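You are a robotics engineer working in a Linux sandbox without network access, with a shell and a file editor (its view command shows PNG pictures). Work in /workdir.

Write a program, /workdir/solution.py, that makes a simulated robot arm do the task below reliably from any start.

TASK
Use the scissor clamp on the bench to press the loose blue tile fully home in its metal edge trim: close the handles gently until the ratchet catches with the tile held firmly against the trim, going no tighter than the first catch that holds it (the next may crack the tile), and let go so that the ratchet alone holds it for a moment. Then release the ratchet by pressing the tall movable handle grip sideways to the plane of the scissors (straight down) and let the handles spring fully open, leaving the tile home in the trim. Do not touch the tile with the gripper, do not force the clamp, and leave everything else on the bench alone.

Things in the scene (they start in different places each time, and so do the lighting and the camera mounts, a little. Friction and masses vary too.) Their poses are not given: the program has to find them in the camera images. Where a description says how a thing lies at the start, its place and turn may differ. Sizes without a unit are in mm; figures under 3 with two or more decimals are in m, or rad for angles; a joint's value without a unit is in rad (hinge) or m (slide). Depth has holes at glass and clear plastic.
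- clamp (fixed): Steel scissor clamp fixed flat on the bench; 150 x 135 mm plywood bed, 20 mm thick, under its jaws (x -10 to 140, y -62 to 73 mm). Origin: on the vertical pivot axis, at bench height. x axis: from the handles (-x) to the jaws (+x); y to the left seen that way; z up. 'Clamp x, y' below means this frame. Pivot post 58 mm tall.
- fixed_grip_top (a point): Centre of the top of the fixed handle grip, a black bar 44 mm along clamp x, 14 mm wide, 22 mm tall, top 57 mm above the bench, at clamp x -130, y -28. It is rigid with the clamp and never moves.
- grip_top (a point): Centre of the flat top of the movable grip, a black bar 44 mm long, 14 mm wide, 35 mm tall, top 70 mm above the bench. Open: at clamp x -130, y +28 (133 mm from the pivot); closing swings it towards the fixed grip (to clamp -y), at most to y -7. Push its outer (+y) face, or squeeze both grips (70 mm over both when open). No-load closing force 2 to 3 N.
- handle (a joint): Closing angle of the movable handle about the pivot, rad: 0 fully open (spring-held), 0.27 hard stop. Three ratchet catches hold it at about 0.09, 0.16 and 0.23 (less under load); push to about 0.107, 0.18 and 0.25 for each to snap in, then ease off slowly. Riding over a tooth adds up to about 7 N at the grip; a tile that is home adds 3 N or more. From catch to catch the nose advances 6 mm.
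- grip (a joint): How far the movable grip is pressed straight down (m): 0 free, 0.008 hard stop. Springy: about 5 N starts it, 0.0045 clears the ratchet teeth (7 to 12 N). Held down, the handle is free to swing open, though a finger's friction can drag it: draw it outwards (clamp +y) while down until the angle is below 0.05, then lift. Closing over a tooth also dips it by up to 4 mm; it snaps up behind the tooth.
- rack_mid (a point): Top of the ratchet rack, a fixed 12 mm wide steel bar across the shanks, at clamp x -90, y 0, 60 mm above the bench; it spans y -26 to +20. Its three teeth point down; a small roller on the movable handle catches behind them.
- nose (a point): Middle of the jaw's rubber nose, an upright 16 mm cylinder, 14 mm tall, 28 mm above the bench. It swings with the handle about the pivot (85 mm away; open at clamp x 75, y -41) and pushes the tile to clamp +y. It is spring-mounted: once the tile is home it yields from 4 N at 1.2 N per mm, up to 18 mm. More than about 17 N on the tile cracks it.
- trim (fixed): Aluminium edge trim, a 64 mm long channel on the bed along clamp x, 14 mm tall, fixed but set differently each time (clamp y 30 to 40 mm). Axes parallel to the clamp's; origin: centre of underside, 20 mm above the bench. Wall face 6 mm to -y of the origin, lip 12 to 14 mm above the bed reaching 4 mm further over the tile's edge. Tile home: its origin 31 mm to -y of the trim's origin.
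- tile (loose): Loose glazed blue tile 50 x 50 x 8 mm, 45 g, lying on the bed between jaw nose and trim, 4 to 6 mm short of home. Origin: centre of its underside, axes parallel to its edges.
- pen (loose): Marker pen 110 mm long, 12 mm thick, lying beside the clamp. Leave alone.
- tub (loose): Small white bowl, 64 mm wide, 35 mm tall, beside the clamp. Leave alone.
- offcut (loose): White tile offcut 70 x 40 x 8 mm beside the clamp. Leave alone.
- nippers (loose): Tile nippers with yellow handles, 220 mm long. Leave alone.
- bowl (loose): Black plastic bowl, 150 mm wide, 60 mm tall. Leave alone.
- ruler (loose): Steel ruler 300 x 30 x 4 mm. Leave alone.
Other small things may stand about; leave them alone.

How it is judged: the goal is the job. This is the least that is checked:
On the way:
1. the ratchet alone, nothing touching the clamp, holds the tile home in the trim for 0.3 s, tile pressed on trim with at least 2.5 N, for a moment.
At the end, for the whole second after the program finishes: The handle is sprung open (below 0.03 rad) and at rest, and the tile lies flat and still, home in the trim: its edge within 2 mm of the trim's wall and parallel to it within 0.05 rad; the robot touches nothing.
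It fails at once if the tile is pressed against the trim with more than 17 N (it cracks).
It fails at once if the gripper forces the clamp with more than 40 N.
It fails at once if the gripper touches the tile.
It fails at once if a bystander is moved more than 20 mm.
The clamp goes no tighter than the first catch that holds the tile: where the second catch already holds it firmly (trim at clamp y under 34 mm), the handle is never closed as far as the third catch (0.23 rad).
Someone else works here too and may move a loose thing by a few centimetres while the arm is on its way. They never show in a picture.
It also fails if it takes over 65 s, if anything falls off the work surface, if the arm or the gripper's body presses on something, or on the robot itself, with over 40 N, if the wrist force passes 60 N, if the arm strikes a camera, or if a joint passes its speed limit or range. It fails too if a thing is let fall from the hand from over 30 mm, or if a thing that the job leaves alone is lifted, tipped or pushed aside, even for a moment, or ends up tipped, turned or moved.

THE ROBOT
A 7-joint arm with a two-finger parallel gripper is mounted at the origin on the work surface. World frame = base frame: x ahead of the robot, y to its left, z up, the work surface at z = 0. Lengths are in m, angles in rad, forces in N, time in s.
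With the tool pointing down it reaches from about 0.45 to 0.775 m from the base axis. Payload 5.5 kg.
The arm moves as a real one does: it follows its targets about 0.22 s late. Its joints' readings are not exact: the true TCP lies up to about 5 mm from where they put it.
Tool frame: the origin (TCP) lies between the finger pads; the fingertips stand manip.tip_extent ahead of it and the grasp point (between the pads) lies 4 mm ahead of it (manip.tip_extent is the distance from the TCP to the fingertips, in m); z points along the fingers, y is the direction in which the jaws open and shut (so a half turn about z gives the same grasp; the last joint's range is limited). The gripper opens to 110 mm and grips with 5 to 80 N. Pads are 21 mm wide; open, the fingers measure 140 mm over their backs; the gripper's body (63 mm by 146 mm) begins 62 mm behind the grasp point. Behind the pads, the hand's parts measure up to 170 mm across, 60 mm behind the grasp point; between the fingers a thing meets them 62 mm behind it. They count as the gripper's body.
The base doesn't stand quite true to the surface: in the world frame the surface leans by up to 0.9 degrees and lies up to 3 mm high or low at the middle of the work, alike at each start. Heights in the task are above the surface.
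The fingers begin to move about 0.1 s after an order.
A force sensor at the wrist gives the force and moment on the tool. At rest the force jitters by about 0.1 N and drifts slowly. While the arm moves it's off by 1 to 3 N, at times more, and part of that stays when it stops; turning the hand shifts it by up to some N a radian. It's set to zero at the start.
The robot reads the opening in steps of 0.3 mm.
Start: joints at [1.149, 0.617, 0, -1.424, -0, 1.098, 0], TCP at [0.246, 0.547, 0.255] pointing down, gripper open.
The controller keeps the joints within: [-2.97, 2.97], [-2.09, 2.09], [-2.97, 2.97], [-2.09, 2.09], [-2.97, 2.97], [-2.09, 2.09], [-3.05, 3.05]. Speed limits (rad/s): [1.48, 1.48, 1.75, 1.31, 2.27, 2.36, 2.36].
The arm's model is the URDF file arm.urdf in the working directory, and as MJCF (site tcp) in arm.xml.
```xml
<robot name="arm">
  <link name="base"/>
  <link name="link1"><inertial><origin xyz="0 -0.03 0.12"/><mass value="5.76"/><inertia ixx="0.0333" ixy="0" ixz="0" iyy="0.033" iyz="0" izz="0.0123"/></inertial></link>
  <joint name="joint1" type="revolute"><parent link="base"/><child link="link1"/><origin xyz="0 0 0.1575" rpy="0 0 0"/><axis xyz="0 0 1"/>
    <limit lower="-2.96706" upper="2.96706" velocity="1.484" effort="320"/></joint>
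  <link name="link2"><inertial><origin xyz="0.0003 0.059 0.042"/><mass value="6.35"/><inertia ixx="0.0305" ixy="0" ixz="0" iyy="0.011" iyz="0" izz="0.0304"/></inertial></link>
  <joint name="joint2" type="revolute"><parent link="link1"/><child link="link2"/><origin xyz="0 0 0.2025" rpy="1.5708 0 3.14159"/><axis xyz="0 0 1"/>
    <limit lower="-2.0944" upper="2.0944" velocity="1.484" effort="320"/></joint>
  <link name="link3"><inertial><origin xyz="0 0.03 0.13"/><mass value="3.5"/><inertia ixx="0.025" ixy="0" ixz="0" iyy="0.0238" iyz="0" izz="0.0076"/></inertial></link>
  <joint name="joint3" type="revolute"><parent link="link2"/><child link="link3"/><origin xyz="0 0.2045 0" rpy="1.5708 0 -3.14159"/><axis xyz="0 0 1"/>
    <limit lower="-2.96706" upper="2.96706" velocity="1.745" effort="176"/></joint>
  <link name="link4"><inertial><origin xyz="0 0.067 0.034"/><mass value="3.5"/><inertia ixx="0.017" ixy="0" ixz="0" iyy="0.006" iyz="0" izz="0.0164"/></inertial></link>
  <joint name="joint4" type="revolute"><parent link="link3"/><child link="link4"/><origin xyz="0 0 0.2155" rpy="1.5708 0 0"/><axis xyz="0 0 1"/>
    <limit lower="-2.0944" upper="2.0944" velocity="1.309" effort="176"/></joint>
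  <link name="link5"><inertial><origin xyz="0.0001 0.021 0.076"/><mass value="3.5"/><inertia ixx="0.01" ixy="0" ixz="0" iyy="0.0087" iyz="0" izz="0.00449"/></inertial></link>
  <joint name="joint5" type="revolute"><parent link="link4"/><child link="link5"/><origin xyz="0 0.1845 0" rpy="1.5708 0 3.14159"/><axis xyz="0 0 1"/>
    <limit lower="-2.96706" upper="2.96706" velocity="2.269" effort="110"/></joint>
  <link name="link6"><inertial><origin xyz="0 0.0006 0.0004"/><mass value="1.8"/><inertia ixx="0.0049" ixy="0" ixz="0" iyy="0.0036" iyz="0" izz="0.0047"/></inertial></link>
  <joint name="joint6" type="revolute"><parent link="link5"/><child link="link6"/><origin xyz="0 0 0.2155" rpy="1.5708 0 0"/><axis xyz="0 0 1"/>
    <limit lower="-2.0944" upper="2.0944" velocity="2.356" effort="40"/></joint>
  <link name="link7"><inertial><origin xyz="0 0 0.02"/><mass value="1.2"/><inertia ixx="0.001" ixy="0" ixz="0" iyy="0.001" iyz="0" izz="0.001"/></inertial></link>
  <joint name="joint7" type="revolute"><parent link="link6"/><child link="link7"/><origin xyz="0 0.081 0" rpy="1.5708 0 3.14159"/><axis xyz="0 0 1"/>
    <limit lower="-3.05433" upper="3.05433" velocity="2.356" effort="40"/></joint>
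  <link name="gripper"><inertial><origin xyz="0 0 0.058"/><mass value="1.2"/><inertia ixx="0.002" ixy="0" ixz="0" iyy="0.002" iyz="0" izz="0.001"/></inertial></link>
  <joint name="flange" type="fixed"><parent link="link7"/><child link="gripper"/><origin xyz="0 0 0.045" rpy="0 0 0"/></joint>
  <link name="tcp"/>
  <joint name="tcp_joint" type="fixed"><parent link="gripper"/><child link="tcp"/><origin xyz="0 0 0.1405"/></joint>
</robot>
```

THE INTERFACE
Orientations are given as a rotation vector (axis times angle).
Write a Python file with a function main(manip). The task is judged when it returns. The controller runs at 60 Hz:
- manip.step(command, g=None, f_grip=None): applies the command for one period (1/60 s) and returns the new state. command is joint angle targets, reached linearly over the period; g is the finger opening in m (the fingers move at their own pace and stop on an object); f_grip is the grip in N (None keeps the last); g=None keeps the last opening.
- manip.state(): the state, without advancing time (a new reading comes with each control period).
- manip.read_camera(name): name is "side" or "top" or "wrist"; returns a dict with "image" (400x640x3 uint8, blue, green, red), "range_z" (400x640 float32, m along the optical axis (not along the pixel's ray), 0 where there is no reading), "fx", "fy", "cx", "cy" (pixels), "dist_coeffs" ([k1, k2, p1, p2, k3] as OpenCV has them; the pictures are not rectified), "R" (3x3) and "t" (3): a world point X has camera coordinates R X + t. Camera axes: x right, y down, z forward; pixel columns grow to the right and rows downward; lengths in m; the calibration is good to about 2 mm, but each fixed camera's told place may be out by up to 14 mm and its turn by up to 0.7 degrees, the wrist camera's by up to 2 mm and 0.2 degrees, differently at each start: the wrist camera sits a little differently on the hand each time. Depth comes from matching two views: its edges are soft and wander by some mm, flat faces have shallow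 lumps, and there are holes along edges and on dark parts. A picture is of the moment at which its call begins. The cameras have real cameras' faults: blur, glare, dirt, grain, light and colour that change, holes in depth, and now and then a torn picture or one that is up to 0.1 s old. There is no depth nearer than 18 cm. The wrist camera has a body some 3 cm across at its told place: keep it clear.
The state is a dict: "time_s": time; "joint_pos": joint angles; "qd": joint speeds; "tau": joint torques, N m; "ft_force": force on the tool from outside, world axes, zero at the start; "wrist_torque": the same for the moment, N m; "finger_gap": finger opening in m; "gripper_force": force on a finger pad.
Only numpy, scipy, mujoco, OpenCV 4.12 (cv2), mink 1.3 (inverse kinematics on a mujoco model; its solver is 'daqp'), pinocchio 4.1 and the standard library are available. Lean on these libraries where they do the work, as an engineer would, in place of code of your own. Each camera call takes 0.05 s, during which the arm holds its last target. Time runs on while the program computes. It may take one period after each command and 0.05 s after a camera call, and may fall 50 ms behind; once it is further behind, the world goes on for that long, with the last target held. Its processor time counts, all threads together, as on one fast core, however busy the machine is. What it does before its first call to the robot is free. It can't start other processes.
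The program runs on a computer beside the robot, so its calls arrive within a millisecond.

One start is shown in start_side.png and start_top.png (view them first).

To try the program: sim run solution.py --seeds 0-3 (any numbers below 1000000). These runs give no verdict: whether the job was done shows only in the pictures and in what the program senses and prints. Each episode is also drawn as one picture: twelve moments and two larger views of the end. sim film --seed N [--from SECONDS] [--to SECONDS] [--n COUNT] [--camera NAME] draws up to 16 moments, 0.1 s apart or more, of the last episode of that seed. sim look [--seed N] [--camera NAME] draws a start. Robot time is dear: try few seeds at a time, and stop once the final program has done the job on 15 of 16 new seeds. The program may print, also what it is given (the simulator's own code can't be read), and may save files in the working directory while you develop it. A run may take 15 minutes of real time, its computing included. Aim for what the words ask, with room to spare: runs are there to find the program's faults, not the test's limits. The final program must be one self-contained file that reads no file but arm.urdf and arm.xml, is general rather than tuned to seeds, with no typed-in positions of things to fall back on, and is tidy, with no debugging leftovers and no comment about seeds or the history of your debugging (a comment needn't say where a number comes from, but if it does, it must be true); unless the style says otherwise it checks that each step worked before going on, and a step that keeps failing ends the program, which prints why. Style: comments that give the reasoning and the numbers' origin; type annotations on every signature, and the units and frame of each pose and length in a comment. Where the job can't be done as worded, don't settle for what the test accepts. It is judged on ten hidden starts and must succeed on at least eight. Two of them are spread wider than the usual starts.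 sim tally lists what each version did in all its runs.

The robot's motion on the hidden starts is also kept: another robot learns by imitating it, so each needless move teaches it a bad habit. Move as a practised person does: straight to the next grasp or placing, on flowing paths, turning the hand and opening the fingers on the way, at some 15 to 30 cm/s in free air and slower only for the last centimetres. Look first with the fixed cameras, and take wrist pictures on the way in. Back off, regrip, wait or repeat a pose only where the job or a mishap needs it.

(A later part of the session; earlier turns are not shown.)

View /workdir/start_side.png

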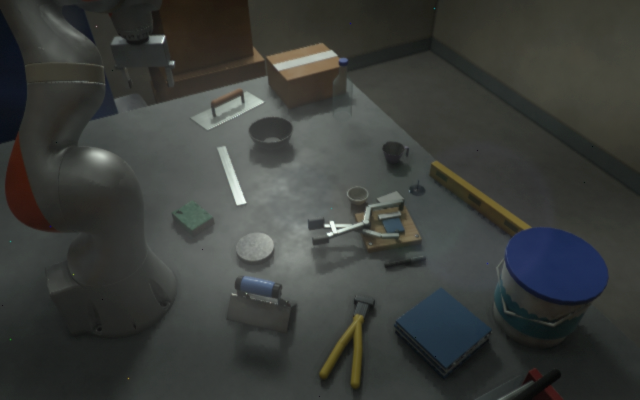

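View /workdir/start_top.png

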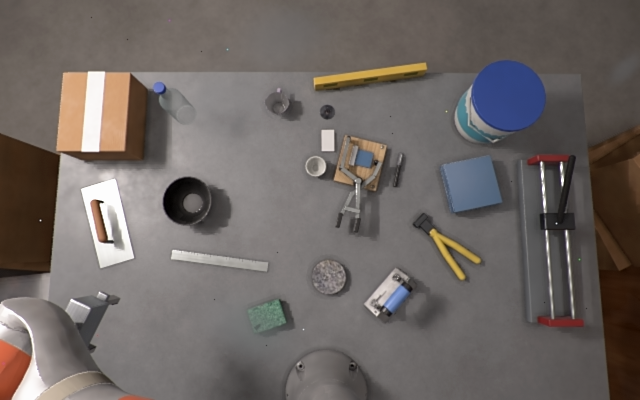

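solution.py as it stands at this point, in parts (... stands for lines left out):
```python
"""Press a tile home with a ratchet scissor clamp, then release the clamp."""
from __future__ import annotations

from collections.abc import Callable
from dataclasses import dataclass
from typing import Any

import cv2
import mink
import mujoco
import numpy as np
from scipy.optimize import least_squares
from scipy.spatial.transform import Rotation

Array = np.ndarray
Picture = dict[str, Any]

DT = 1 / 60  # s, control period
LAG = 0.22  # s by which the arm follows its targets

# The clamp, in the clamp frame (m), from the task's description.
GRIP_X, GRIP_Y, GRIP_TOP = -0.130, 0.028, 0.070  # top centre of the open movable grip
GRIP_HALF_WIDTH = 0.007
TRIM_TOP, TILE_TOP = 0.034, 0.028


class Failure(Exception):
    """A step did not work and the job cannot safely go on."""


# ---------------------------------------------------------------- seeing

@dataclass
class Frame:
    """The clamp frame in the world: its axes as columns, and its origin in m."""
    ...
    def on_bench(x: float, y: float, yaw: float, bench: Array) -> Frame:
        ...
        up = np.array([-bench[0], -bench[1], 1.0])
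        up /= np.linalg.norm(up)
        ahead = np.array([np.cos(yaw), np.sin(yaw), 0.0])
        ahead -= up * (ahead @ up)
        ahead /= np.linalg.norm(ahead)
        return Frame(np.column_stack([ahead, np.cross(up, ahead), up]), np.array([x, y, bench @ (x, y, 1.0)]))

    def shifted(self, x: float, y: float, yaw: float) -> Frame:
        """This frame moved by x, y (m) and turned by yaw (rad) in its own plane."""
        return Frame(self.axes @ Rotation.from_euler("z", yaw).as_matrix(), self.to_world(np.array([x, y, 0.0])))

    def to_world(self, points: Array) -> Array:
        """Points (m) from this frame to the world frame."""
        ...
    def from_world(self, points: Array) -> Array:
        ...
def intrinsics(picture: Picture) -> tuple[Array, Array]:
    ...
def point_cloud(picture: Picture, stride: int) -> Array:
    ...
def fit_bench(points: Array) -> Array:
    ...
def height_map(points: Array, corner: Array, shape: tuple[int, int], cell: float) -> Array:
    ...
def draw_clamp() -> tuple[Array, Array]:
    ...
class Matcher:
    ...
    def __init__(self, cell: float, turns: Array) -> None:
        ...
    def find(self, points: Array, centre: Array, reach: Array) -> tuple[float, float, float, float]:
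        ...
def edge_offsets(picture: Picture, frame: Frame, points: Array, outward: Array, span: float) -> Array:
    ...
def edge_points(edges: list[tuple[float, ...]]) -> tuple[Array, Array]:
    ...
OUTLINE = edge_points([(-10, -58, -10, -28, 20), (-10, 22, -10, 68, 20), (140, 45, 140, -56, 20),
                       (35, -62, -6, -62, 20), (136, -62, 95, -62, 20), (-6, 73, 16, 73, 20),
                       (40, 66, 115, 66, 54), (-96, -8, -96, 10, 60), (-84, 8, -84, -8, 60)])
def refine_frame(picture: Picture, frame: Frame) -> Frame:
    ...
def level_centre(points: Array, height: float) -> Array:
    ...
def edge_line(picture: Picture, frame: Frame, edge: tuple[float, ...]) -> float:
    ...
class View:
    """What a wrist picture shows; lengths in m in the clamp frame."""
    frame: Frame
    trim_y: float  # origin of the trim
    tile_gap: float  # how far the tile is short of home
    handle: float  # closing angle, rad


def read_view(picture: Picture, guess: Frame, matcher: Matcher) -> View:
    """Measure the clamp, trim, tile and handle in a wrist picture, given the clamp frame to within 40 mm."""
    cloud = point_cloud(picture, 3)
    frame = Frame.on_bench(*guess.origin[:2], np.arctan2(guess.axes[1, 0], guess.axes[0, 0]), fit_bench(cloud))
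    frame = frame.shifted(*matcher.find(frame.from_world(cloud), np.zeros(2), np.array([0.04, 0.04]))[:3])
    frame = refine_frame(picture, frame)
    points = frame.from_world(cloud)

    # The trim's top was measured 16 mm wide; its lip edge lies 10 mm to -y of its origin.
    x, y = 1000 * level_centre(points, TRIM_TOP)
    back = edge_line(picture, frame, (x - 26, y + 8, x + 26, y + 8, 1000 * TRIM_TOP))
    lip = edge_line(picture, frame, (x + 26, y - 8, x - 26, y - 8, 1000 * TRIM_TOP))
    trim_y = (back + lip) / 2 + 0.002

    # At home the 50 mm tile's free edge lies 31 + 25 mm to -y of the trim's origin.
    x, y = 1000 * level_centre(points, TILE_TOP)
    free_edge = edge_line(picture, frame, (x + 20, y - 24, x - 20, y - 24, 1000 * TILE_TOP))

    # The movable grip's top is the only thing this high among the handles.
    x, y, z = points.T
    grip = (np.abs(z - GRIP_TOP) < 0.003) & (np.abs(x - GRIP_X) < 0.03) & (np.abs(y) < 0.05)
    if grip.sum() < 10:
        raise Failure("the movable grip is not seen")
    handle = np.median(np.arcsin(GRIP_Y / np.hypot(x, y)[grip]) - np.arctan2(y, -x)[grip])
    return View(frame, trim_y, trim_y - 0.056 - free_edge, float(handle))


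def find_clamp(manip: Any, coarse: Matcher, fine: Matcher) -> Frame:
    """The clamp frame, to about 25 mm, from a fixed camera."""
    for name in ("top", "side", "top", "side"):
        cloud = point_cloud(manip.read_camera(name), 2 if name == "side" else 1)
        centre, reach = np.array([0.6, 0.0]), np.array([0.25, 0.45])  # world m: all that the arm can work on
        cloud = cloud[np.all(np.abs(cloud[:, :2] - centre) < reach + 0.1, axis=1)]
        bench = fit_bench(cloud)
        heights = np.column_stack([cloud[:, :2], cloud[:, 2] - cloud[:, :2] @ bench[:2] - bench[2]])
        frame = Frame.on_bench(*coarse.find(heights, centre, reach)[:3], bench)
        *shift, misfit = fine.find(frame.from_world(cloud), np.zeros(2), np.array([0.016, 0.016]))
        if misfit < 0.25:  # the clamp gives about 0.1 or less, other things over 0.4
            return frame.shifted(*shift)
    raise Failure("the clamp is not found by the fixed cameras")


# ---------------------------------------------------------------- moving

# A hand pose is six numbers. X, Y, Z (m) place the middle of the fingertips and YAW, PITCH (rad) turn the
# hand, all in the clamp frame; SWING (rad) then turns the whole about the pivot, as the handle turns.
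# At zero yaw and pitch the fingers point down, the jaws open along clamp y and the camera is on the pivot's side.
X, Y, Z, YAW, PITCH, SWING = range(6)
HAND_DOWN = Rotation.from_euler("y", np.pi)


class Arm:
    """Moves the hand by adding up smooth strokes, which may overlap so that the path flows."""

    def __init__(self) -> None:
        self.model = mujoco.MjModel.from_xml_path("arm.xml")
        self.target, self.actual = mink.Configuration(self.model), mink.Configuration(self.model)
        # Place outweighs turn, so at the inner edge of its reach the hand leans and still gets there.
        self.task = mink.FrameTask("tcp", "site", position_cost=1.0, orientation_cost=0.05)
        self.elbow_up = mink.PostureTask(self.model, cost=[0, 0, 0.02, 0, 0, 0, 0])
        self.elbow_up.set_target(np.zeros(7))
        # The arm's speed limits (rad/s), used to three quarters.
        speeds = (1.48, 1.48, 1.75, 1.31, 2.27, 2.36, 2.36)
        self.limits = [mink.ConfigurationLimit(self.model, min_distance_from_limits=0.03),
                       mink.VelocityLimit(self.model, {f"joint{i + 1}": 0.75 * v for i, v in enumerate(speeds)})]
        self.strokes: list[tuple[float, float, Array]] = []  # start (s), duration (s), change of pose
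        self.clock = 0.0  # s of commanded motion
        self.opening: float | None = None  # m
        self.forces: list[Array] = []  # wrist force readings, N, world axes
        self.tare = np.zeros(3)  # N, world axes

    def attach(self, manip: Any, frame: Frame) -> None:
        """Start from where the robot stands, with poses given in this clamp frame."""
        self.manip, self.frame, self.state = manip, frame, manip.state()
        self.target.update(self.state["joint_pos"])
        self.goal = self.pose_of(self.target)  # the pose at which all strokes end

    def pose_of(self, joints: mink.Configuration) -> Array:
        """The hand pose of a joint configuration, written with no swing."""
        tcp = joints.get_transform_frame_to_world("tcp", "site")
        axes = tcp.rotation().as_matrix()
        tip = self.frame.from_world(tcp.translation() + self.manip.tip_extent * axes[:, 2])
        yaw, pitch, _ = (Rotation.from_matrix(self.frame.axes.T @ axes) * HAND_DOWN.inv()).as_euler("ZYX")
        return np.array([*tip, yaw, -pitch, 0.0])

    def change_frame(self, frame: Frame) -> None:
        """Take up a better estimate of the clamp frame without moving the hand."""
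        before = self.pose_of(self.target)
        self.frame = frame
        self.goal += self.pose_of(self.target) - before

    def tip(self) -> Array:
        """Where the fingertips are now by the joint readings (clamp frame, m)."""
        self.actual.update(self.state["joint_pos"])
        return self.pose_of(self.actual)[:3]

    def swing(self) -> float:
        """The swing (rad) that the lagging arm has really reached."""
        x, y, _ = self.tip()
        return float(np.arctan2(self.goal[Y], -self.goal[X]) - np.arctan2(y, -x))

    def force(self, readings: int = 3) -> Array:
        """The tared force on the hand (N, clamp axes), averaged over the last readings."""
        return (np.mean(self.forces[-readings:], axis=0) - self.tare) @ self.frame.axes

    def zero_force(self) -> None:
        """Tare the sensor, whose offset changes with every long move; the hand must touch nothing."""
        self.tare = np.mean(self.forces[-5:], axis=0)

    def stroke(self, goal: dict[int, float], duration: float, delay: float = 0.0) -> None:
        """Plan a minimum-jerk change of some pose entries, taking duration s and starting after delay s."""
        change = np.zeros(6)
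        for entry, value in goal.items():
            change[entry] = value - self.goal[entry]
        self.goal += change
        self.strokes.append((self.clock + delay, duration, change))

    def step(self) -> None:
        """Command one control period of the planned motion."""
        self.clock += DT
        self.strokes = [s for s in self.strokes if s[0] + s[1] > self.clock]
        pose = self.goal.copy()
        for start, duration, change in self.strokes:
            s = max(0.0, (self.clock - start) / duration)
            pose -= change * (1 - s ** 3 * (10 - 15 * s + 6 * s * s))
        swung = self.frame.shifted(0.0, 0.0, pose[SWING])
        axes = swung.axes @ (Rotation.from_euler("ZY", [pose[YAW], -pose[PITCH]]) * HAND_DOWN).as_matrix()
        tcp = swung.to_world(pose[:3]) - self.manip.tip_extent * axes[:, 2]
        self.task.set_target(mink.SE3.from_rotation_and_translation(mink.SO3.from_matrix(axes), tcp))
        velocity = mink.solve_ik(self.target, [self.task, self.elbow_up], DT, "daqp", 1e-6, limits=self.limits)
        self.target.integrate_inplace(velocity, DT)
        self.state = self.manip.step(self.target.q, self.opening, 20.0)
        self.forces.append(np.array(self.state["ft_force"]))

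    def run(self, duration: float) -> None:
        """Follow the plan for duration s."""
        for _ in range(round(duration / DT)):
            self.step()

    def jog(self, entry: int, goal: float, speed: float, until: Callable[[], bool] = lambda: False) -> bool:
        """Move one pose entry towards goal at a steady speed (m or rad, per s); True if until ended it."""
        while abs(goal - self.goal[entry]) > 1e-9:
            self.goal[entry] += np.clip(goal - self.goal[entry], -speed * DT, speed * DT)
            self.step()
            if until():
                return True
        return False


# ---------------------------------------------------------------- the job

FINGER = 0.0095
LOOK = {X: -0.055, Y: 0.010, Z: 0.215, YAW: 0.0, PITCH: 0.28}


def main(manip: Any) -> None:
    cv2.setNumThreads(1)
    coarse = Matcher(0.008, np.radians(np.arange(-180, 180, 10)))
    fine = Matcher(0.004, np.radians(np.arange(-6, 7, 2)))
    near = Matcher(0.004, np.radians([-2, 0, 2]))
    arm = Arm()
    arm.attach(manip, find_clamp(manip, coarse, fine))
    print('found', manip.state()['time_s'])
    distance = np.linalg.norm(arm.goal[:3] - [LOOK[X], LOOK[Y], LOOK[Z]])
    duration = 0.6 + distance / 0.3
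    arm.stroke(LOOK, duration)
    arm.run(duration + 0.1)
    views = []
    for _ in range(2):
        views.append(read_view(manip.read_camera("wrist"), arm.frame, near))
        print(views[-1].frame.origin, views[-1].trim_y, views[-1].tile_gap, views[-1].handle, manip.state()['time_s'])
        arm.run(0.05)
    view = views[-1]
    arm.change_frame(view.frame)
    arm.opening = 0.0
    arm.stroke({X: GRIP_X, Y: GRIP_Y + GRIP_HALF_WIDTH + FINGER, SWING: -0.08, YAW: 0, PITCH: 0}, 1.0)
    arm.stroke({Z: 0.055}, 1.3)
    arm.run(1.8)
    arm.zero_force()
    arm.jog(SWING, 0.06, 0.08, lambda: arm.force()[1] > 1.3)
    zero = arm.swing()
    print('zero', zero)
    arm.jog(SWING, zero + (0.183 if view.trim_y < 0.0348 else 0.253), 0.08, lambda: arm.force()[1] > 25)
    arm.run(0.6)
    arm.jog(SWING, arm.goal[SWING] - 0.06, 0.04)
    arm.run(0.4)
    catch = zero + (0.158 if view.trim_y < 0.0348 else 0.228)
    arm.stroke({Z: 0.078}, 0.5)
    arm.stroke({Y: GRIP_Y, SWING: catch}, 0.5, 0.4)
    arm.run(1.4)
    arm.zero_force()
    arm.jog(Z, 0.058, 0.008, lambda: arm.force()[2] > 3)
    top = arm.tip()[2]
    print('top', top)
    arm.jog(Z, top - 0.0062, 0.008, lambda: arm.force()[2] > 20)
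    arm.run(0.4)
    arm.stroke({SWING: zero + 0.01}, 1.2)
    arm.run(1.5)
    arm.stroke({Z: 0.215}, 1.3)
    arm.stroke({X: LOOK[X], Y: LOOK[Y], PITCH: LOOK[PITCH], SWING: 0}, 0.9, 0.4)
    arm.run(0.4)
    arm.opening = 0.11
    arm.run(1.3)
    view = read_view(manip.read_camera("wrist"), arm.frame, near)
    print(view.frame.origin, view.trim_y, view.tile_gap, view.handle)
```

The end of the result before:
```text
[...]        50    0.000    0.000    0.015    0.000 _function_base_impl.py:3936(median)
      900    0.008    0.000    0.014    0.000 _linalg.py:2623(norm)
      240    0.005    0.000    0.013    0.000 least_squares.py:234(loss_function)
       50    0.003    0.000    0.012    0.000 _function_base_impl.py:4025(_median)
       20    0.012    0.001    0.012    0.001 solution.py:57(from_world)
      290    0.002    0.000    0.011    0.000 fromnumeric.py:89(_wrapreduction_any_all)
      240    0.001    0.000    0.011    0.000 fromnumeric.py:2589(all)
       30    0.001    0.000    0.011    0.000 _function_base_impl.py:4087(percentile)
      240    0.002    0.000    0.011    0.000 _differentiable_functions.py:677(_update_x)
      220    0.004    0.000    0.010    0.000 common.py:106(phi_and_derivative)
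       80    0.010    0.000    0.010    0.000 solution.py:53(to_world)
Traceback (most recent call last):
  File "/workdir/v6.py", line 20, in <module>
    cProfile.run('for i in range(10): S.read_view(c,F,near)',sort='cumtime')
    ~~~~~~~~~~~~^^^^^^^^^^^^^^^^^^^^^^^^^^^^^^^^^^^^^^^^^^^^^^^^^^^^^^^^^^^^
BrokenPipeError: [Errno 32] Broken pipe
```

```bash
cd /workdir; cat > mk.sh <<'E'
# builds dev.py = solution + logging wrapper
cp solution.py dev.py; cat >> dev.py <<'F'

import pickle
_main=main;_step=Arm.step;LOG=[];PICS=[]
def _s(self,*a,**k):
    _step(self,*a,**k);s=self.state
    LOG.append(dict(t=s['time_s'],q=np.array(s['joint_pos']),cmd=self.target.q.copy(),tau=np.array(s['tau']),f=np.array(s['ft_force']),m=np.array(s['wrist_torque']),gap=s['finger_gap'],goal=self.goal.copy(),axes=self.frame.axes,origin=self.frame.origin,tare=self.tare.copy()))
Arm.step=_s
class _M:
    def __init__(s,m): s.m=m;s.tip_extent=m.tip_extent;s.step=m.step;s.state=m.state
    def read_camera(s,n):
        t=s.m.state()['time_s'];p=s.m.read_camera(n);PICS.append((n,t,p));return p
def main(manip):
    try: _main(_M(manip))
    finally:
        k='%08.5f'%PICS[0][2]['t'][0];print('key',k);pickle.dump((LOG,PICS),open('data/run_%s.pkl'%k,'wb'))
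F
E
sh mk.sh; sim run dev.py --seeds 2-3; python -c "import matplotlib"
```

```text
seed 2: ran (18.66 s, 0.34 s of it while the program computed)
  peaks (forces smoothed over 0.04 s; joint_speed as a share of its limit): {'wrist_N': 33.14, 'joint_speed': 0.51}
  printed:
    found 0.3167
    [0.56735772 0.02321228 0.00201179] 0.03753434048090247 0.0055254126465136555 0.0030813883996935326 2.9333
    [0.56770254 0.02329407 0.00202008] 0.037854504196025054 0.005448466493731211 0.0019431051243830738 3.0333
    zero -0.053609648703716206
    top 0.07064559646310035
    [0.56734321 0.0230834  0.00197918] 0.03744904380373465 -0.00019554014596835645 -0.014905735388290653
    key 00.00468
seed 3: ran (18.62 s, 0.47 s of it while the program computed)
  peaks (forces smoothed over 0.04 s; joint_speed as a share of its limit): {'wrist_N': 21.05, 'joint_speed': 0.6}
  printed:
    found 0.5167
    [ 0.61366714 -0.01682453  0.00400086] 0.03474080864952564 0.004561315554106531 -0.005172248863887424 3.4
    [ 0.61378143 -0.016503    0.0039714 ] 0.033936822077939514 0.0037447840738381657 -0.010743677508642913 3.5
    zero -0.05804810112603953
    top 0.06943109116509966
    [ 0.61357023 -0.01659798  0.00398556] 0.0341211164703516 -6.399042814143191e-05 -0.009035106189378833
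    key 00.01835
seed 2 drawn, picture: /workdir/pics/film_16_2.png
seed 3 drawn, picture: /workdir/pics/film_16_3.png
2 run
Traceback (most recent call last):
  File "<string>", line 1, in <module>
    import matplotlib
ModuleNotFoundError: No module named 'matplotlib'
```

```bash
cd /workdir; cat > pl.py <<'E'
import pickle,sys,numpy as np,cv2,mujoco
m=mujoco.MjModel.from_xml_path('arm.xml');d=mujoco.MjData(m)
def load(k):
    L,P=pickle.load(open('data/run_%s.pkl'%k,'rb'));A={a:np.array([l[a] for l in L]) for a in L[0]};tip=[];ft=[];ct=[]
    for l in L:
        for q,o in((l['cmd'],ct),(l['q'],tip)):
            d.qpos[:]=q;mujoco.mj_forward(m,d);p=d.site_xpos[0]+.017*d.site_xmat[0].reshape(3,3)[:,2];o.append((p-l['origin'])@l['axes'])
        J=np.zeros((6,7));mujoco.mj_jacSite(m,d,J[:3],J[3:],0);ft.append(-np.linalg.lstsq(J.T,l['tau']-d.qfrc_bias,rcond=None)[0][:3]@l['axes'])
    A['tip']=np.array(tip);A['ctip']=np.array(ct);A['ftau']=np.array(ft);A['F']=np.einsum('ni,nij->nj',A['f']-A['tare'],A['axes']);A['Fraw']=np.einsum('ni,nij->nj',A['f'],A['axes'])
    A['sw']=np.arctan2(A['goal'][:,1],-A['goal'][:,0])-np.arctan2(A['tip'][:,1],-A['tip'][:,0]);return A,P
def plot(x,ys,xr,yr,dx,dy,title,W=1700,H=330):
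    im=np.full((H,W,3),255,'u1');X=lambda v:(v-xr[0])/(xr[1]-xr[0])*W;Y=lambda v:H-(v-yr[0])/(yr[1]-yr[0])*H
    for v in np.arange(np.ceil(xr[0]/dx)*dx,xr[1],dx): cv2.line(im,(int(X(v)),0),(int(X(v)),H),(220,)*3);cv2.putText(im,'%g'%round(v,4),(int(X(v)),H-4),0,.4,0)
    for v in np.arange(np.ceil(yr[0]/dy)*dy,yr[1],dy): cv2.line(im,(0,int(Y(v))),(W,int(Y(v))),(220,)*3);cv2.putText(im,'%g'%round(v,4),(0,int(Y(v))),0,.4,0)
    for y,c in zip(ys,[(0,0,255),(0,150,0),(255,0,0),(0,0,0),(200,0,200)]): cv2.polylines(im,[np.clip(np.c_[X(x),Y(y)],-1e4,1e4).astype('i4')],0,c,1,16)
    cv2.putText(im,title,(60,15),0,.5,0);im[-1]=0;return im
if __name__=='__main__':
  o=[]
  for k in sys.argv[1:]:
    A,P=load(k);t=A['t'];xr=(3,t[-1])
    o+=[plot(t,A['F'].T,xr,(-8,24),1,2,k+' F xyz'),plot(t,[A['sw']*100,A['tip'][:,2]*1000-55,A['ctip'][:,2]*1000-55],xr,(-10,28),1,2,'swing*100, z-55',H=250),plot(t,A['ftau'].T,xr,(-15,25),1,5,'tau',H=200)]
  cv2.imwrite('z.png',np.vstack(o))
E
python pl.py 00.00468 00.01835
```

View /workdir/z.png

View /workdir/pics/film_16_2.png

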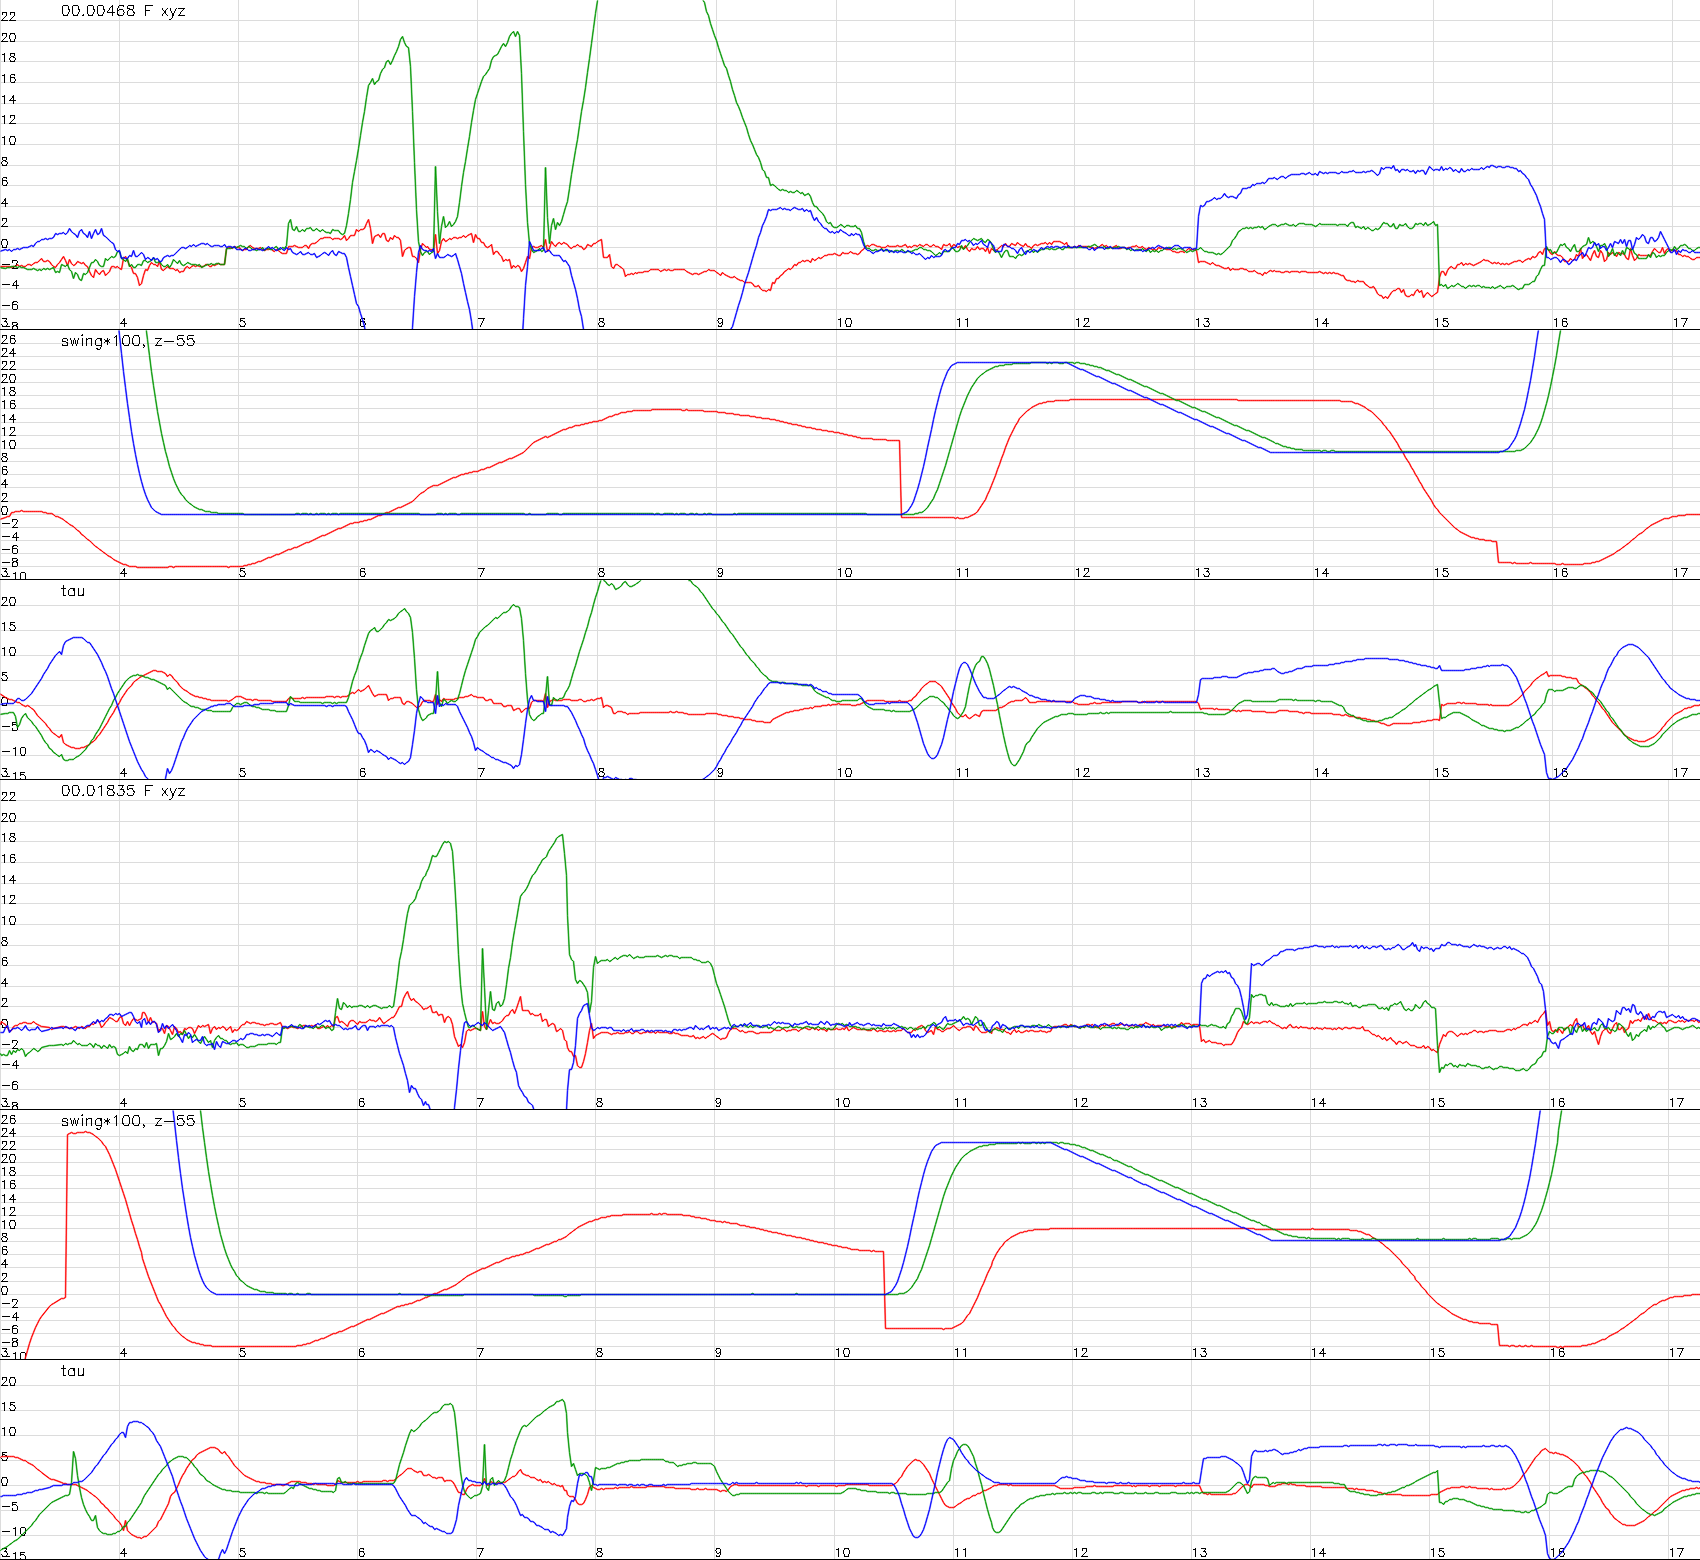

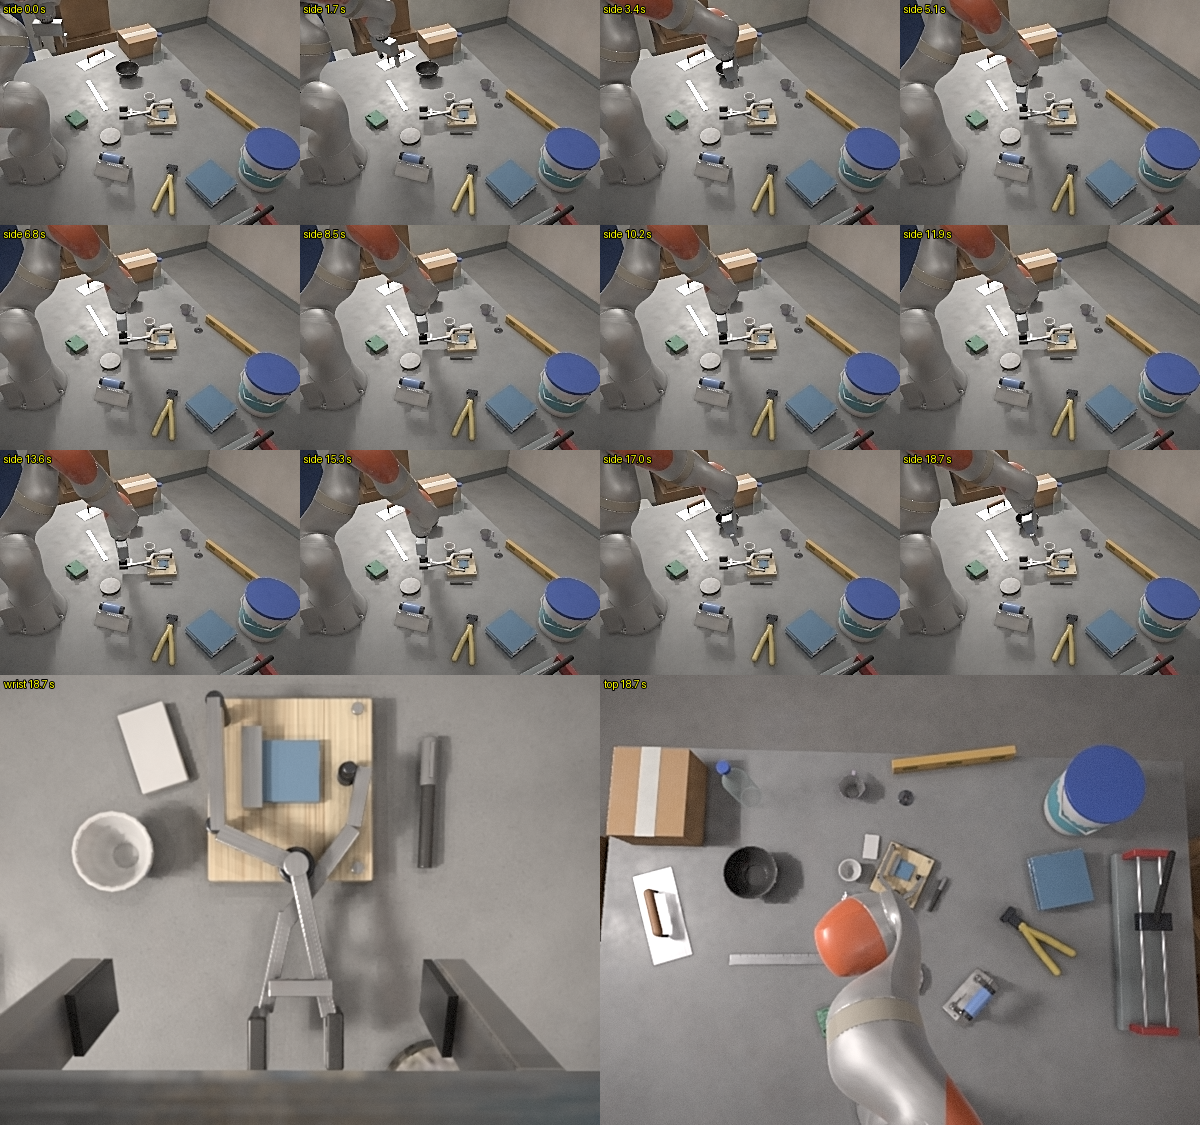

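```bash
cd /workdir; python - <<'E'
import numpy as np,pl,solution as S
near = S.Matcher(0.004, np.radians([-2, 0, 2]))
for k in('00.00468','00.01835'):
    A,P=pl.load(k);i=np.argmax(A['gap']<.109);j=np.argmax(A['gap']<.001);print(A['t'][i],A['t'][j])
    for n,t,p in P[1:]:
        F=S.Frame(A['axes'][-1],A['origin'][-1]);x,y,z=F.from_world(S.point_cloud(p,3)).T;r=np.hypot(x,y)
        m=(abs(z-.043)<.002)&(r>.06)&(r<.08)&(x>0)&(y<-.01)&(y>-.07);print(m.sum(),np.median(np.arctan2(y,x)[m]),np.mean(np.arctan2(y,x)[m]),np.mean((np.arctan2(y,x)-np.arcsin(-.048/r))[m]))
E
python - <<'E'
s=open('/workdir/solution.py').read()
head=s[:s.index('# ---------------------------------------------------------------- moving')]
head=head.replace('"""Press a tile home with a ratchet scissor clamp, then release the clamp."""','''"""Press a tile home with a ratchet scissor clamp, then release the clamp.

A fixed camera finds the clamp. Wrist pictures on the way in place it exactly and show where the trim
is set, which decides the catch. The shut fingers then serve as one fingertip: they push the movable
grip round to that catch, let go, press the grip down and draw it open. Touch gives the handle's zero
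and the grip's height, so the errors of the arm and the camera mount drop out.

Units are m, rad, N and s unless a comment says mm. The clamp frame is the task's: origin on the pivot
at bench height, x towards the jaws, y to the left, z up.
"""''')
head=head.replace('''GRIP_X, GRIP_Y, GRIP_TOP = -0.130, 0.028, 0.070  # top centre of the open movable grip
GRIP_HALF_WIDTH = 0.007
TRIM_TOP, TILE_TOP = 0.034, 0.028
''','''GRIP_X, GRIP_Y, GRIP_TOP = -0.130, 0.028, 0.070  # top centre of the open movable grip
GRIP_FACE = np.array([GRIP_X, GRIP_Y + 0.007])  # x, y of the middle of its outer face
TRIM_TOP, TILE_TOP = 0.034, 0.028
TILE_EDGE = -0.031 - 0.025  # y of the tile's free edge at home, from the trim's origin
NOSE_X, NOSE_Y, NOSE_RADIUS = 0.075, -0.041, 0.008  # with the handle open
CATCHES = (0.09, 0.16, 0.23)  # handle angles, rad
''')
head=head.replace('''    def shifted(self''','''    @property
    def yaw(self) -> float:
        """The heading of the x axis in the world, rad."""
        return float(np.arctan2(self.axes[1, 0], self.axes[0, 0]))

    def shifted(self''')
a=head.index('def read_view');b=head.index('def find_clamp')
head=head[:a]+'''def read_view(picture: Picture, guess: Frame, matcher: Matcher | None) -> View:
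    """Measure the clamp, trim, tile and handle in a wrist picture.

    The guess of the clamp frame must be good to 40 mm with a matcher, and to 5 mm without.
    """
    cloud = point_cloud(picture, 3)
    frame = Frame.on_bench(*guess.origin[:2], guess.yaw, fit_bench(cloud))
    if matcher is not None:
        frame = frame.shifted(*matcher.find(frame.from_world(cloud), np.zeros(2), np.array([0.04, 0.04]))[:3])
    frame = refine_frame(picture, frame)
    points = frame.from_world(cloud)

    # The trim's top was measured 16 mm wide; its lip edge lies 10 mm to -y of its origin.
    x, y = 1000 * level_centre(points, TRIM_TOP)
    back = edge_line(picture, frame, (x - 26, y + 8, x + 26, y + 8, 1000 * TRIM_TOP))
    lip = edge_line(picture, frame, (x + 26, y - 8, x - 26, y - 8, 1000 * TRIM_TOP))
    trim_y = (back + lip) / 2 + 0.002

    x, y = 1000 * level_centre(points, TILE_TOP)
    free_edge = edge_line(picture, frame, (x + 20, y - 24, x - 20, y - 24, 1000 * TILE_TOP))

    # The movable jaw shows the handle's angle, and unlike the grip it is never behind the fingers.
    # As measured, its top is 43 mm high and, 60 to 80 mm from the pivot, lies at -0.75 rad when open.
    x, y, z = points.T
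    jaw = (np.abs(z - 0.043) < 0.002) & (np.abs(np.hypot(x, y) - 0.07) < 0.01) & (x > 0) & (y < -0.01)
    if jaw.sum() < 8:
        raise Failure("the movable jaw is not seen")
    handle = float(np.median(np.arctan2(y[jaw], x[jaw]))) + 0.75
    return View(frame, trim_y, trim_y + TILE_EDGE - free_edge, handle)


'''+head[b:]
head=head.replace('("top", "side", "top", "side")','("top", "top", "side", "top")').replace("misfit < 0.25","misfit < 0.3")
head=head.replace('''class Failure(Exception):
    """A step did not work and the job cannot safely go on."""
''','''class Failure(Exception):
    """A step did not work."""
''')
tail='''# ---------------------------------------------------------------- moving

# A hand pose is six numbers in the clamp frame. X, Y, Z (m) place the middle of the fingertips. YAW and
# PITCH (rad) turn the hand: at zero the fingers point down, the jaws open along clamp y and the camera is
# on the pivot's side. SWING (rad) then carries the hand along the arc that the grip's outer face travels.
# It does not turn the hand, because turning shifts the force reading by as much as the handle's spring.
X, Y, Z, YAW, PITCH, SWING = range(6)
HAND_DOWN = Rotation.from_euler("y", np.pi)
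FORCE_LIMIT = 22.0  # N; twice what the job takes, and leaves room below 40 N for the arm's lag


def arc(swing: float) -> Array:
    """How far (clamp frame, m) the grip's outer face has moved at this handle angle (rad)."""
    c, s = np.cos(swing), np.sin(swing)
    return np.append(np.array([[c, -s], [s, c]]) @ GRIP_FACE - GRIP_FACE, 0.0)


class Arm:
    """Moves the hand by adding up smooth strokes, which may overlap so that the path flows."""

    def __init__(self) -> None:
        model = mujoco.MjModel.from_xml_path("arm.xml")
        self.target, self.actual = mink.Configuration(model), mink.Configuration(model)
        # Place outweighs turn, so at the inner edge of its reach the hand leans and still gets there.
        self.task = mink.FrameTask("tcp", "site", position_cost=1.0, orientation_cost=0.05)
        self.elbow_up = mink.PostureTask(model, cost=[0, 0, 0.02, 0, 0, 0, 0])
        self.elbow_up.set_target(np.zeros(7))
        speeds = (1.48, 1.48, 1.75, 1.31, 2.27, 2.36, 2.36)  # rad/s, the arm's limits
        self.limits = [mink.ConfigurationLimit(model, min_distance_from_limits=0.03),
                       mink.VelocityLimit(model, {f"joint{i + 1}": 0.75 * v for i, v in enumerate(speeds)})]
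        self.strokes: list[tuple[float, float, Array]] = []  # start (s), duration (s), change of pose
        self.clock = 0.0  # s of commanded motion
        self.opening: float | None = None  # m
        self.guarded = True  # stop at FORCE_LIMIT
        self.tare = np.zeros(3)  # the sensor's offset: N, clamp axes
        # One entry per control period: the wrist force (N, clamp axes) and the fingertips (m, clamp frame).
        self.forces: list[Array] = []
        self.tips: list[Array] = []

    def attach(self, manip: Any, frame: Frame) -> None:
        """Start from where the robot stands, with poses given in this clamp frame."""
        self.manip, self.frame, self.state = manip, frame, manip.state()
        self.target.update(self.state["joint_pos"])
        self.goal = self.pose_of(self.target)  # the pose at which all strokes end

    def pose_of(self, joints: mink.Configuration) -> Array:
        """The hand pose of a joint configuration, written with no swing."""
        tcp = joints.get_transform_frame_to_world("tcp", "site")
        axes = tcp.rotation().as_matrix()
        tip = self.frame.from_world(tcp.translation() + self.manip.tip_extent * axes[:, 2])
        turn = Rotation.from_euler("z", -self.frame.yaw) * Rotation.from_matrix(axes) * HAND_DOWN.inv()
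        yaw, pitch, _ = turn.as_euler("ZYX")
        return np.array([*tip, yaw, -pitch, 0.0])

    def change_frame(self, frame: Frame) -> None:
        """Take up a better estimate of the clamp frame without moving the hand."""
        before = self.pose_of(self.target)
        self.frame = frame
        self.goal += self.pose_of(self.target) - before

    def swings(self, since: int) -> Array:
        """The swing (rad) that the lagging arm had really reached, from reading number since on."""
        x, y = (np.array(self.tips[since:])[:, :2] - self.goal[:2] + GRIP_FACE).T
        return np.arctan2(GRIP_FACE[1], -GRIP_FACE[0]) - np.arctan2(y, -x)

    def felt(self, axis: int, since: int) -> Array:
        """The tared force (N) along a clamp axis, from reading number since on."""
        return np.array(self.forces[since:])[:, axis] - self.tare[axis]

    def stroke(self, goal: dict[int, float], duration: float, delay: float = 0.0) -> None:
        """Plan a minimum-jerk change of some pose entries, taking duration s and starting after delay s."""
        change = np.zeros(6)
        for entry, value in goal.items():
            change[entry] = value - self.goal[entry]
        self.goal += change
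        self.strokes.append((self.clock + delay, duration, change))

    def step(self) -> None:
        """Command one control period of the planned motion."""
        self.clock += DT
        self.strokes = [s for s in self.strokes if s[0] + s[1] > self.clock]
        pose = self.goal.copy()
        for start, duration, change in self.strokes:
            s = max(0.0, (self.clock - start) / duration)
            pose -= change * (1 - s ** 3 * (10 - 15 * s + 6 * s * s))
        # The bench's lean of under a degree matters for places, but not for the hand's attitude.
        axes = (Rotation.from_euler("ZY", [self.frame.yaw + pose[YAW], -pose[PITCH]]) * HAND_DOWN).as_matrix()
        tcp = self.frame.to_world(pose[:3] + arc(pose[SWING])) - self.manip.tip_extent * axes[:, 2]
        self.task.set_target(mink.SE3.from_rotation_and_translation(mink.SO3.from_matrix(axes), tcp))
        velocity = mink.solve_ik(self.target, [self.task, self.elbow_up], DT, "daqp", 1e-6, limits=self.limits)
        self.target.integrate_inplace(velocity, DT)
        self.state = self.manip.step(self.target.q, self.opening, 20.0)
        self.actual.update(self.state["joint_pos"])
        self.tips.append(self.pose_of(self.actual)[:3])
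        self.forces.append(self.state["ft_force"] @ self.frame.axes)
        if self.guarded and np.linalg.norm(np.mean(self.forces[-3:], axis=0) - self.tare) > FORCE_LIMIT:
            raise Failure("the hand met too much force")

    def run(self, duration: float) -> None:
        """Follow the plan for duration s."""
        for _ in range(round(duration / DT)):
            self.step()

    def glide(self, goal: dict[int, float], duration: float, until: Callable[[], bool] | None = None) -> bool:
        """Change some pose entries at a steady rate over duration s; True if until ended it early."""
        entries, count = list(goal), max(1, round(duration / DT))
        for values in np.linspace(self.goal[entries], list(goal.values()), count + 1)[1:]:
            self.goal[entries] = values
            self.step()
            if until is not None and until():
                return True
        return False

    def feel_for(self, entry: int, limit: float, speed: float, axis: int, rise: float) -> int:
        """Move a pose entry towards limit at speed (m or rad, per s) until the hand touches something.

        A touch is a lasting step of rise N along a clamp axis, so the sensor's offset does not matter; the
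        readings before the step become the tare. Returns the number of the reading at which it began.
        """
        lasting, before = 5, 10  # readings
        settled = len(self.forces) + round(LAG / DT) + lasting

        def touched() -> bool:
            """Whether the newest readings all stand clear of those before them."""
            force = self.felt(axis, -lasting - before)
            return len(self.forces) >= settled and force[-lasting:].min() > np.median(force[:before]) + rise

        if not self.glide({entry: limit}, abs(limit - self.goal[entry]) / speed, touched):
            raise Failure("the grip was not felt where it was seen")
        self.tare = np.median(self.forces[-lasting - before:-lasting], axis=0)
        return len(self.forces) - lasting

    def withdraw(self) -> None:
        """Drop the plan, take the load off and lift the hand clear of the clamp."""
        self.guarded, self.strokes = False, []
        self.goal = self.pose_of(self.target)
        back = self.tips[max(0, len(self.tips) - 15)]  # where the hand was a quarter of a second ago
        self.stroke({X: back[0], Y: back[1], Z: back[2]}, 0.15)
        self.stroke({Z: max(back[2], 0.15)}, 1.0, 0.1)
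        self.run(1.1 + LAG)


# ---------------------------------------------------------------- the job

# From here the camera, which leans 0.28 rad towards the fingers, looks straight down on the whole clamp.
# The yaw slants the clamp's edges across the pixel grid, so that they average out to less than a pixel.
LOOK = {X: -0.050, Y: 0.010, Z: 0.220, YAW: 0.12, PITCH: 0.28, SWING: 0.0}
# The shut fingers are 21 by 30 mm. Yawed a little, they meet the grip with the same upright corner at every
# handle angle; this pose sets that corner on the middle of the grip's outer face, 10 mm below its top.
PUSH = {X: GRIP_FACE[0] - 0.0105, Y: GRIP_FACE[1] + 0.0155, Z: GRIP_TOP - 0.010, YAW: -0.03, PITCH: 0.0}
PUSH_RATE = 0.10  # rad/s, 13 mm/s at the grip
OVER_GRIP = GRIP_TOP + 0.008  # m, fingertip height that clears the grip


def survey(arm: Arm, matcher: Matcher | None) -> View:
    """Take wrist pictures, as the hand slows into LOOK, until two agree; a torn or old one agrees with none."""
    views: list[View] = []
    reason = "the pictures disagree"
    for _ in range(8):
        try:
            view = read_view(arm.manip.read_camera("wrist"), arm.frame, matcher)
        except Failure as failure:
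            reason = str(failure)
        else:
            for other in views:
                if (np.linalg.norm(view.frame.origin - other.frame.origin) < 0.002
                        and abs(view.trim_y - other.trim_y) < 0.0006 and abs(view.tile_gap - other.tile_gap) < 0.001):
                    return View(view.frame, (view.trim_y + other.trim_y) / 2,
                                (view.tile_gap + other.tile_gap) / 2, (view.handle + other.handle) / 2)
            views.append(view)
        arm.run(0.07)
    raise Failure(f"the wrist camera gives no clear view: {reason}")


def go_and_look(arm: Arm, matcher: Matcher) -> View:
    """Cross to the clamp, at about the starting height, and measure it."""
    duration = 0.6 + np.linalg.norm(arm.goal[:3] - [LOOK[X], LOOK[Y], LOOK[Z]]) / 0.3  # s, for some 0.25 m/s
    arm.stroke(LOOK, duration)
    arm.run(duration - 0.05)
    view = survey(arm, matcher)
    arm.change_frame(view.frame)
    return view


def nose_squeeze(trim_y: float, handle: float) -> float:
    """How far (m) the nose must yield at a handle angle (rad), with the tile home in a trim at clamp y trim_y (m)."""
    return NOSE_X * np.sin(handle) + NOSE_Y * np.cos(handle) + NOSE_RADIUS - (trim_y + TILE_EDGE)


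def first_holding_catch(trim_y: float) -> int:
    """The index of the first catch that holds the tile in a trim at clamp y trim_y (m)."""
    for index, angle in enumerate(CATCHES):
        # The nose's 4 N preload holds as soon as it yields at all; 0.7 mm covers the ratchet's give and the camera.
        if nose_squeeze(trim_y, angle) > 0.0007 or index == len(CATCHES) - 1:
            return index


def meet_grip(arm: Arm) -> tuple[float, float]:
    """Come down beside the open grip and move in until it is felt.

    Returns the swing (rad) at which the handle is at zero, and the force (N) of the handle's spring.
    """
    arm.opening = 0.0
    # The sideways stroke ends first, so the last of the way down is straight, 11 mm outside the grip.
    arm.stroke({**PUSH, Z: arm.goal[Z], SWING: -0.085}, 0.95)
    arm.stroke({Z: PUSH[Z]}, 1.25)
    arm.run(1.25)
    if arm.state["finger_gap"] > 0.005:
        raise Failure("the fingers did not shut")
    touch = arm.feel_for(SWING, 0.085, PUSH_RATE, Y, 0.8)  # the spring gives 2 to 3 N
    return float(arm.swings(touch)[0]), float(np.median(arm.felt(Y, touch)))


def push_to_catch(arm: Arm, swing: float) -> None:
    """Push the grip over the teeth to a little past the catch that lies at this swing (rad)."""
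    # Each tooth dips the grip by 4 mm in about 0.04 rad. A finger held level would fight that dip by friction
    # and treble the force, so it sinks at the same slope. Past the last crest it rises and helps the grip snap up.
    crest = swing - 0.010
    travel = crest - arm.goal[SWING]
    arm.glide({SWING: crest, Z: arm.goal[Z] - 0.1 * travel}, travel / PUSH_RATE)
    arm.glide({SWING: swing + 0.019, Z: arm.goal[Z] + 0.005}, 0.4)


def ease_off(arm: Arm, swing: float, spring: float) -> tuple[float, float] | None:
    """Back away slowly through the catch expected at this swing (rad); spring is the handle's own force (N).

    Returns the swing at which the ratchet took over and the tile's load (N at the grip) that it took,
    or None if the handle is still following the finger.
    """
    start = len(arm.forces) + round(LAG / DT)
    arm.glide({SWING: swing - 0.045, Z: arm.goal[Z] + 0.004}, 0.9)
    swings, force = arm.swings(start), arm.felt(Y, start)
    free = np.median(force[-5:])
    pressing = np.flatnonzero(force > free + 1.0)
    if free > 0.6 * spring or len(pressing) == 0:
        return None
    # The force passes to the ratchet within 0.005 rad; the readings just before that show the whole load.
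    parted = swings[pressing[-1]]
    loaded = force[np.argsort(np.abs(swings - parted - 0.008))[:4]]
    return float(parted), float(np.median(loaded) - free - spring)


def clamp_tile(arm: Arm, trim_y: float) -> tuple[float, float]:
    """Latch the first catch that holds the tile in a trim at clamp y trim_y (m), and let go.

    Returns the swings (rad) of the open handle and of the latched handle.
    """
    catch = first_holding_catch(trim_y)
    zero, spring = meet_grip(arm)
    further = 0.0  # rad
    for _ in range(3):
        swing = zero + CATCHES[catch] + further
        push_to_catch(arm, swing)
        latch = ease_off(arm, swing, spring)
        print("DBG", zero, spring, latch and (latch[0] - zero, latch[1]), "exp", (4 + 1200 * nose_squeeze(trim_y, CATCHES[catch] + 0.008)) * 0.6)
        if latch is None:
            print("The ratchet did not catch; pushing a little further.")
            further += 0.008
        elif latch[1] > 2.0:  # N; the nose's 4 N preload is 2.4 N at the grip
            print(f"Catch {catch + 1} holds the tile ({latch[1]:.1f} N at the grip).")
            return zero, latch[0]
        elif catch + 1 < len(CATCHES) and nose_squeeze(trim_y, CATCHES[catch]) < 0.0015:
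            # Only where the pictures too left it in doubt, as the next catch could otherwise crack the tile.
            print(f"Catch {catch + 1} leaves the tile slack; going on to the next.")
            catch += 1
        else:
            print(f"Catch {catch + 1} took less load than expected; feeling it again.")
    raise Failure("no catch was felt to hold the tile")


def release_ratchet(arm: Arm, zero: float, latched: float) -> None:
    """Press the grip down, draw it open and lift off towards LOOK; zero and latched are swings (rad)."""
    # The way up and over takes a second, in which the ratchet alone holds the tile. The fingertips land
    # 3 mm outward of the grip's middle, since the loaded handle slips that way once it is free.
    arm.stroke({Z: OVER_GRIP}, 0.6)
    arm.stroke({X: GRIP_X, Y: GRIP_Y + 0.003, SWING: latched}, 0.55, 0.4)
    arm.run(0.95)
    touch = arm.feel_for(Z, GRIP_TOP - 0.011, 0.014, Z, 2.0)  # about 5 N starts the grip
    bottom = arm.tips[touch][2] - 0.0063  # m, midway between clearing the teeth and the hard stop
    arm.glide({Z: bottom}, abs(arm.goal[Z] - bottom) / 0.014)
    # Drawn to 0.02 rad the roller is past the first tooth, and the spring does the rest.
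    duration = 0.4 + (latched - zero) / 0.35
    arm.stroke({SWING: zero + 0.02}, duration, 0.05)
    arm.run(duration)
    arm.stroke({Z: LOOK[Z]}, 1.2)
    arm.stroke(LOOK, 0.9, 0.3)
    arm.run(1.2 + LAG)


def do_job(arm: Arm, matcher: Matcher) -> None:
    """Clamp the tile and release the clamp, checking the result with the wrist camera."""
    view = go_and_look(arm, matcher)
    print(f"Trim at clamp y {1000 * view.trim_y:.1f} mm, tile {1000 * view.tile_gap:.1f} mm short of home.")
    trim_y, clamped = view.trim_y, False
    for _ in range(3):
        print("DBG", view.trim_y, view.tile_gap, view.handle, arm.state["time_s"])
        if view.handle > CATCHES[0] / 2:  # it rests either open or on a catch
            arm.opening = 0.0
            arm.stroke({**PUSH, X: GRIP_X, Y: GRIP_Y, Z: OVER_GRIP, SWING: view.handle}, 1.2)
            arm.run(0.6)
            release_ratchet(arm, 0.0, view.handle)
        else:
            release_ratchet(arm, *clamp_tile(arm, trim_y))
            clamped = True
        view = survey(arm, None)
        if clamped and view.handle < CATCHES[0] / 2 and view.tile_gap < 0.0015:
            print("DBG", view.trim_y, view.tile_gap, view.handle, arm.state["time_s"])
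            print("Done: the tile is home and the handles are open.")
            return
    raise Failure(f"the handle is at {view.handle:.2f} rad and the tile {1000 * view.tile_gap:.1f} mm short of home")


def main(manip: Any) -> None:
    """Do the job, or stop clear of the clamp and say why."""
    cv2.setNumThreads(1)
    coarse = Matcher(0.008, np.radians(np.arange(-180, 180, 10)))
    fine = Matcher(0.004, np.radians(np.arange(-6, 7, 2)))
    near = Matcher(0.005, np.radians([-2.5, 0, 2.5]))
    arm = Arm()
    try:
        arm.attach(manip, find_clamp(manip, coarse, fine))
        do_job(arm, near)
    except Failure as failure:
        print(f"Stopped: {failure}.")
        if arm.tips:
            arm.withdraw()
'''
open('/workdir/solution.py','w').write(head+tail)
E
```

```text
3.2 3.6
37 -0.7447442481675607 -0.7536580679624598 0.00834451106058892
40 -0.7456185502521464 -0.7486553424104972 0.013995032143699857
43 -0.7480788196280534 -0.7576887602197849 0.010218757033693836
3.6667 4.0667
37 -0.7480306367121384 -0.7597836176450514 0.015561077201632053
38 -0.7523162181390957 -0.75196139068033 0.009698690011748856
39 -0.7427578129168844 -0.7486605566203592 0.019311474729437124
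<stdin>:7: RuntimeWarning: invalid value encountered in arcsin
```

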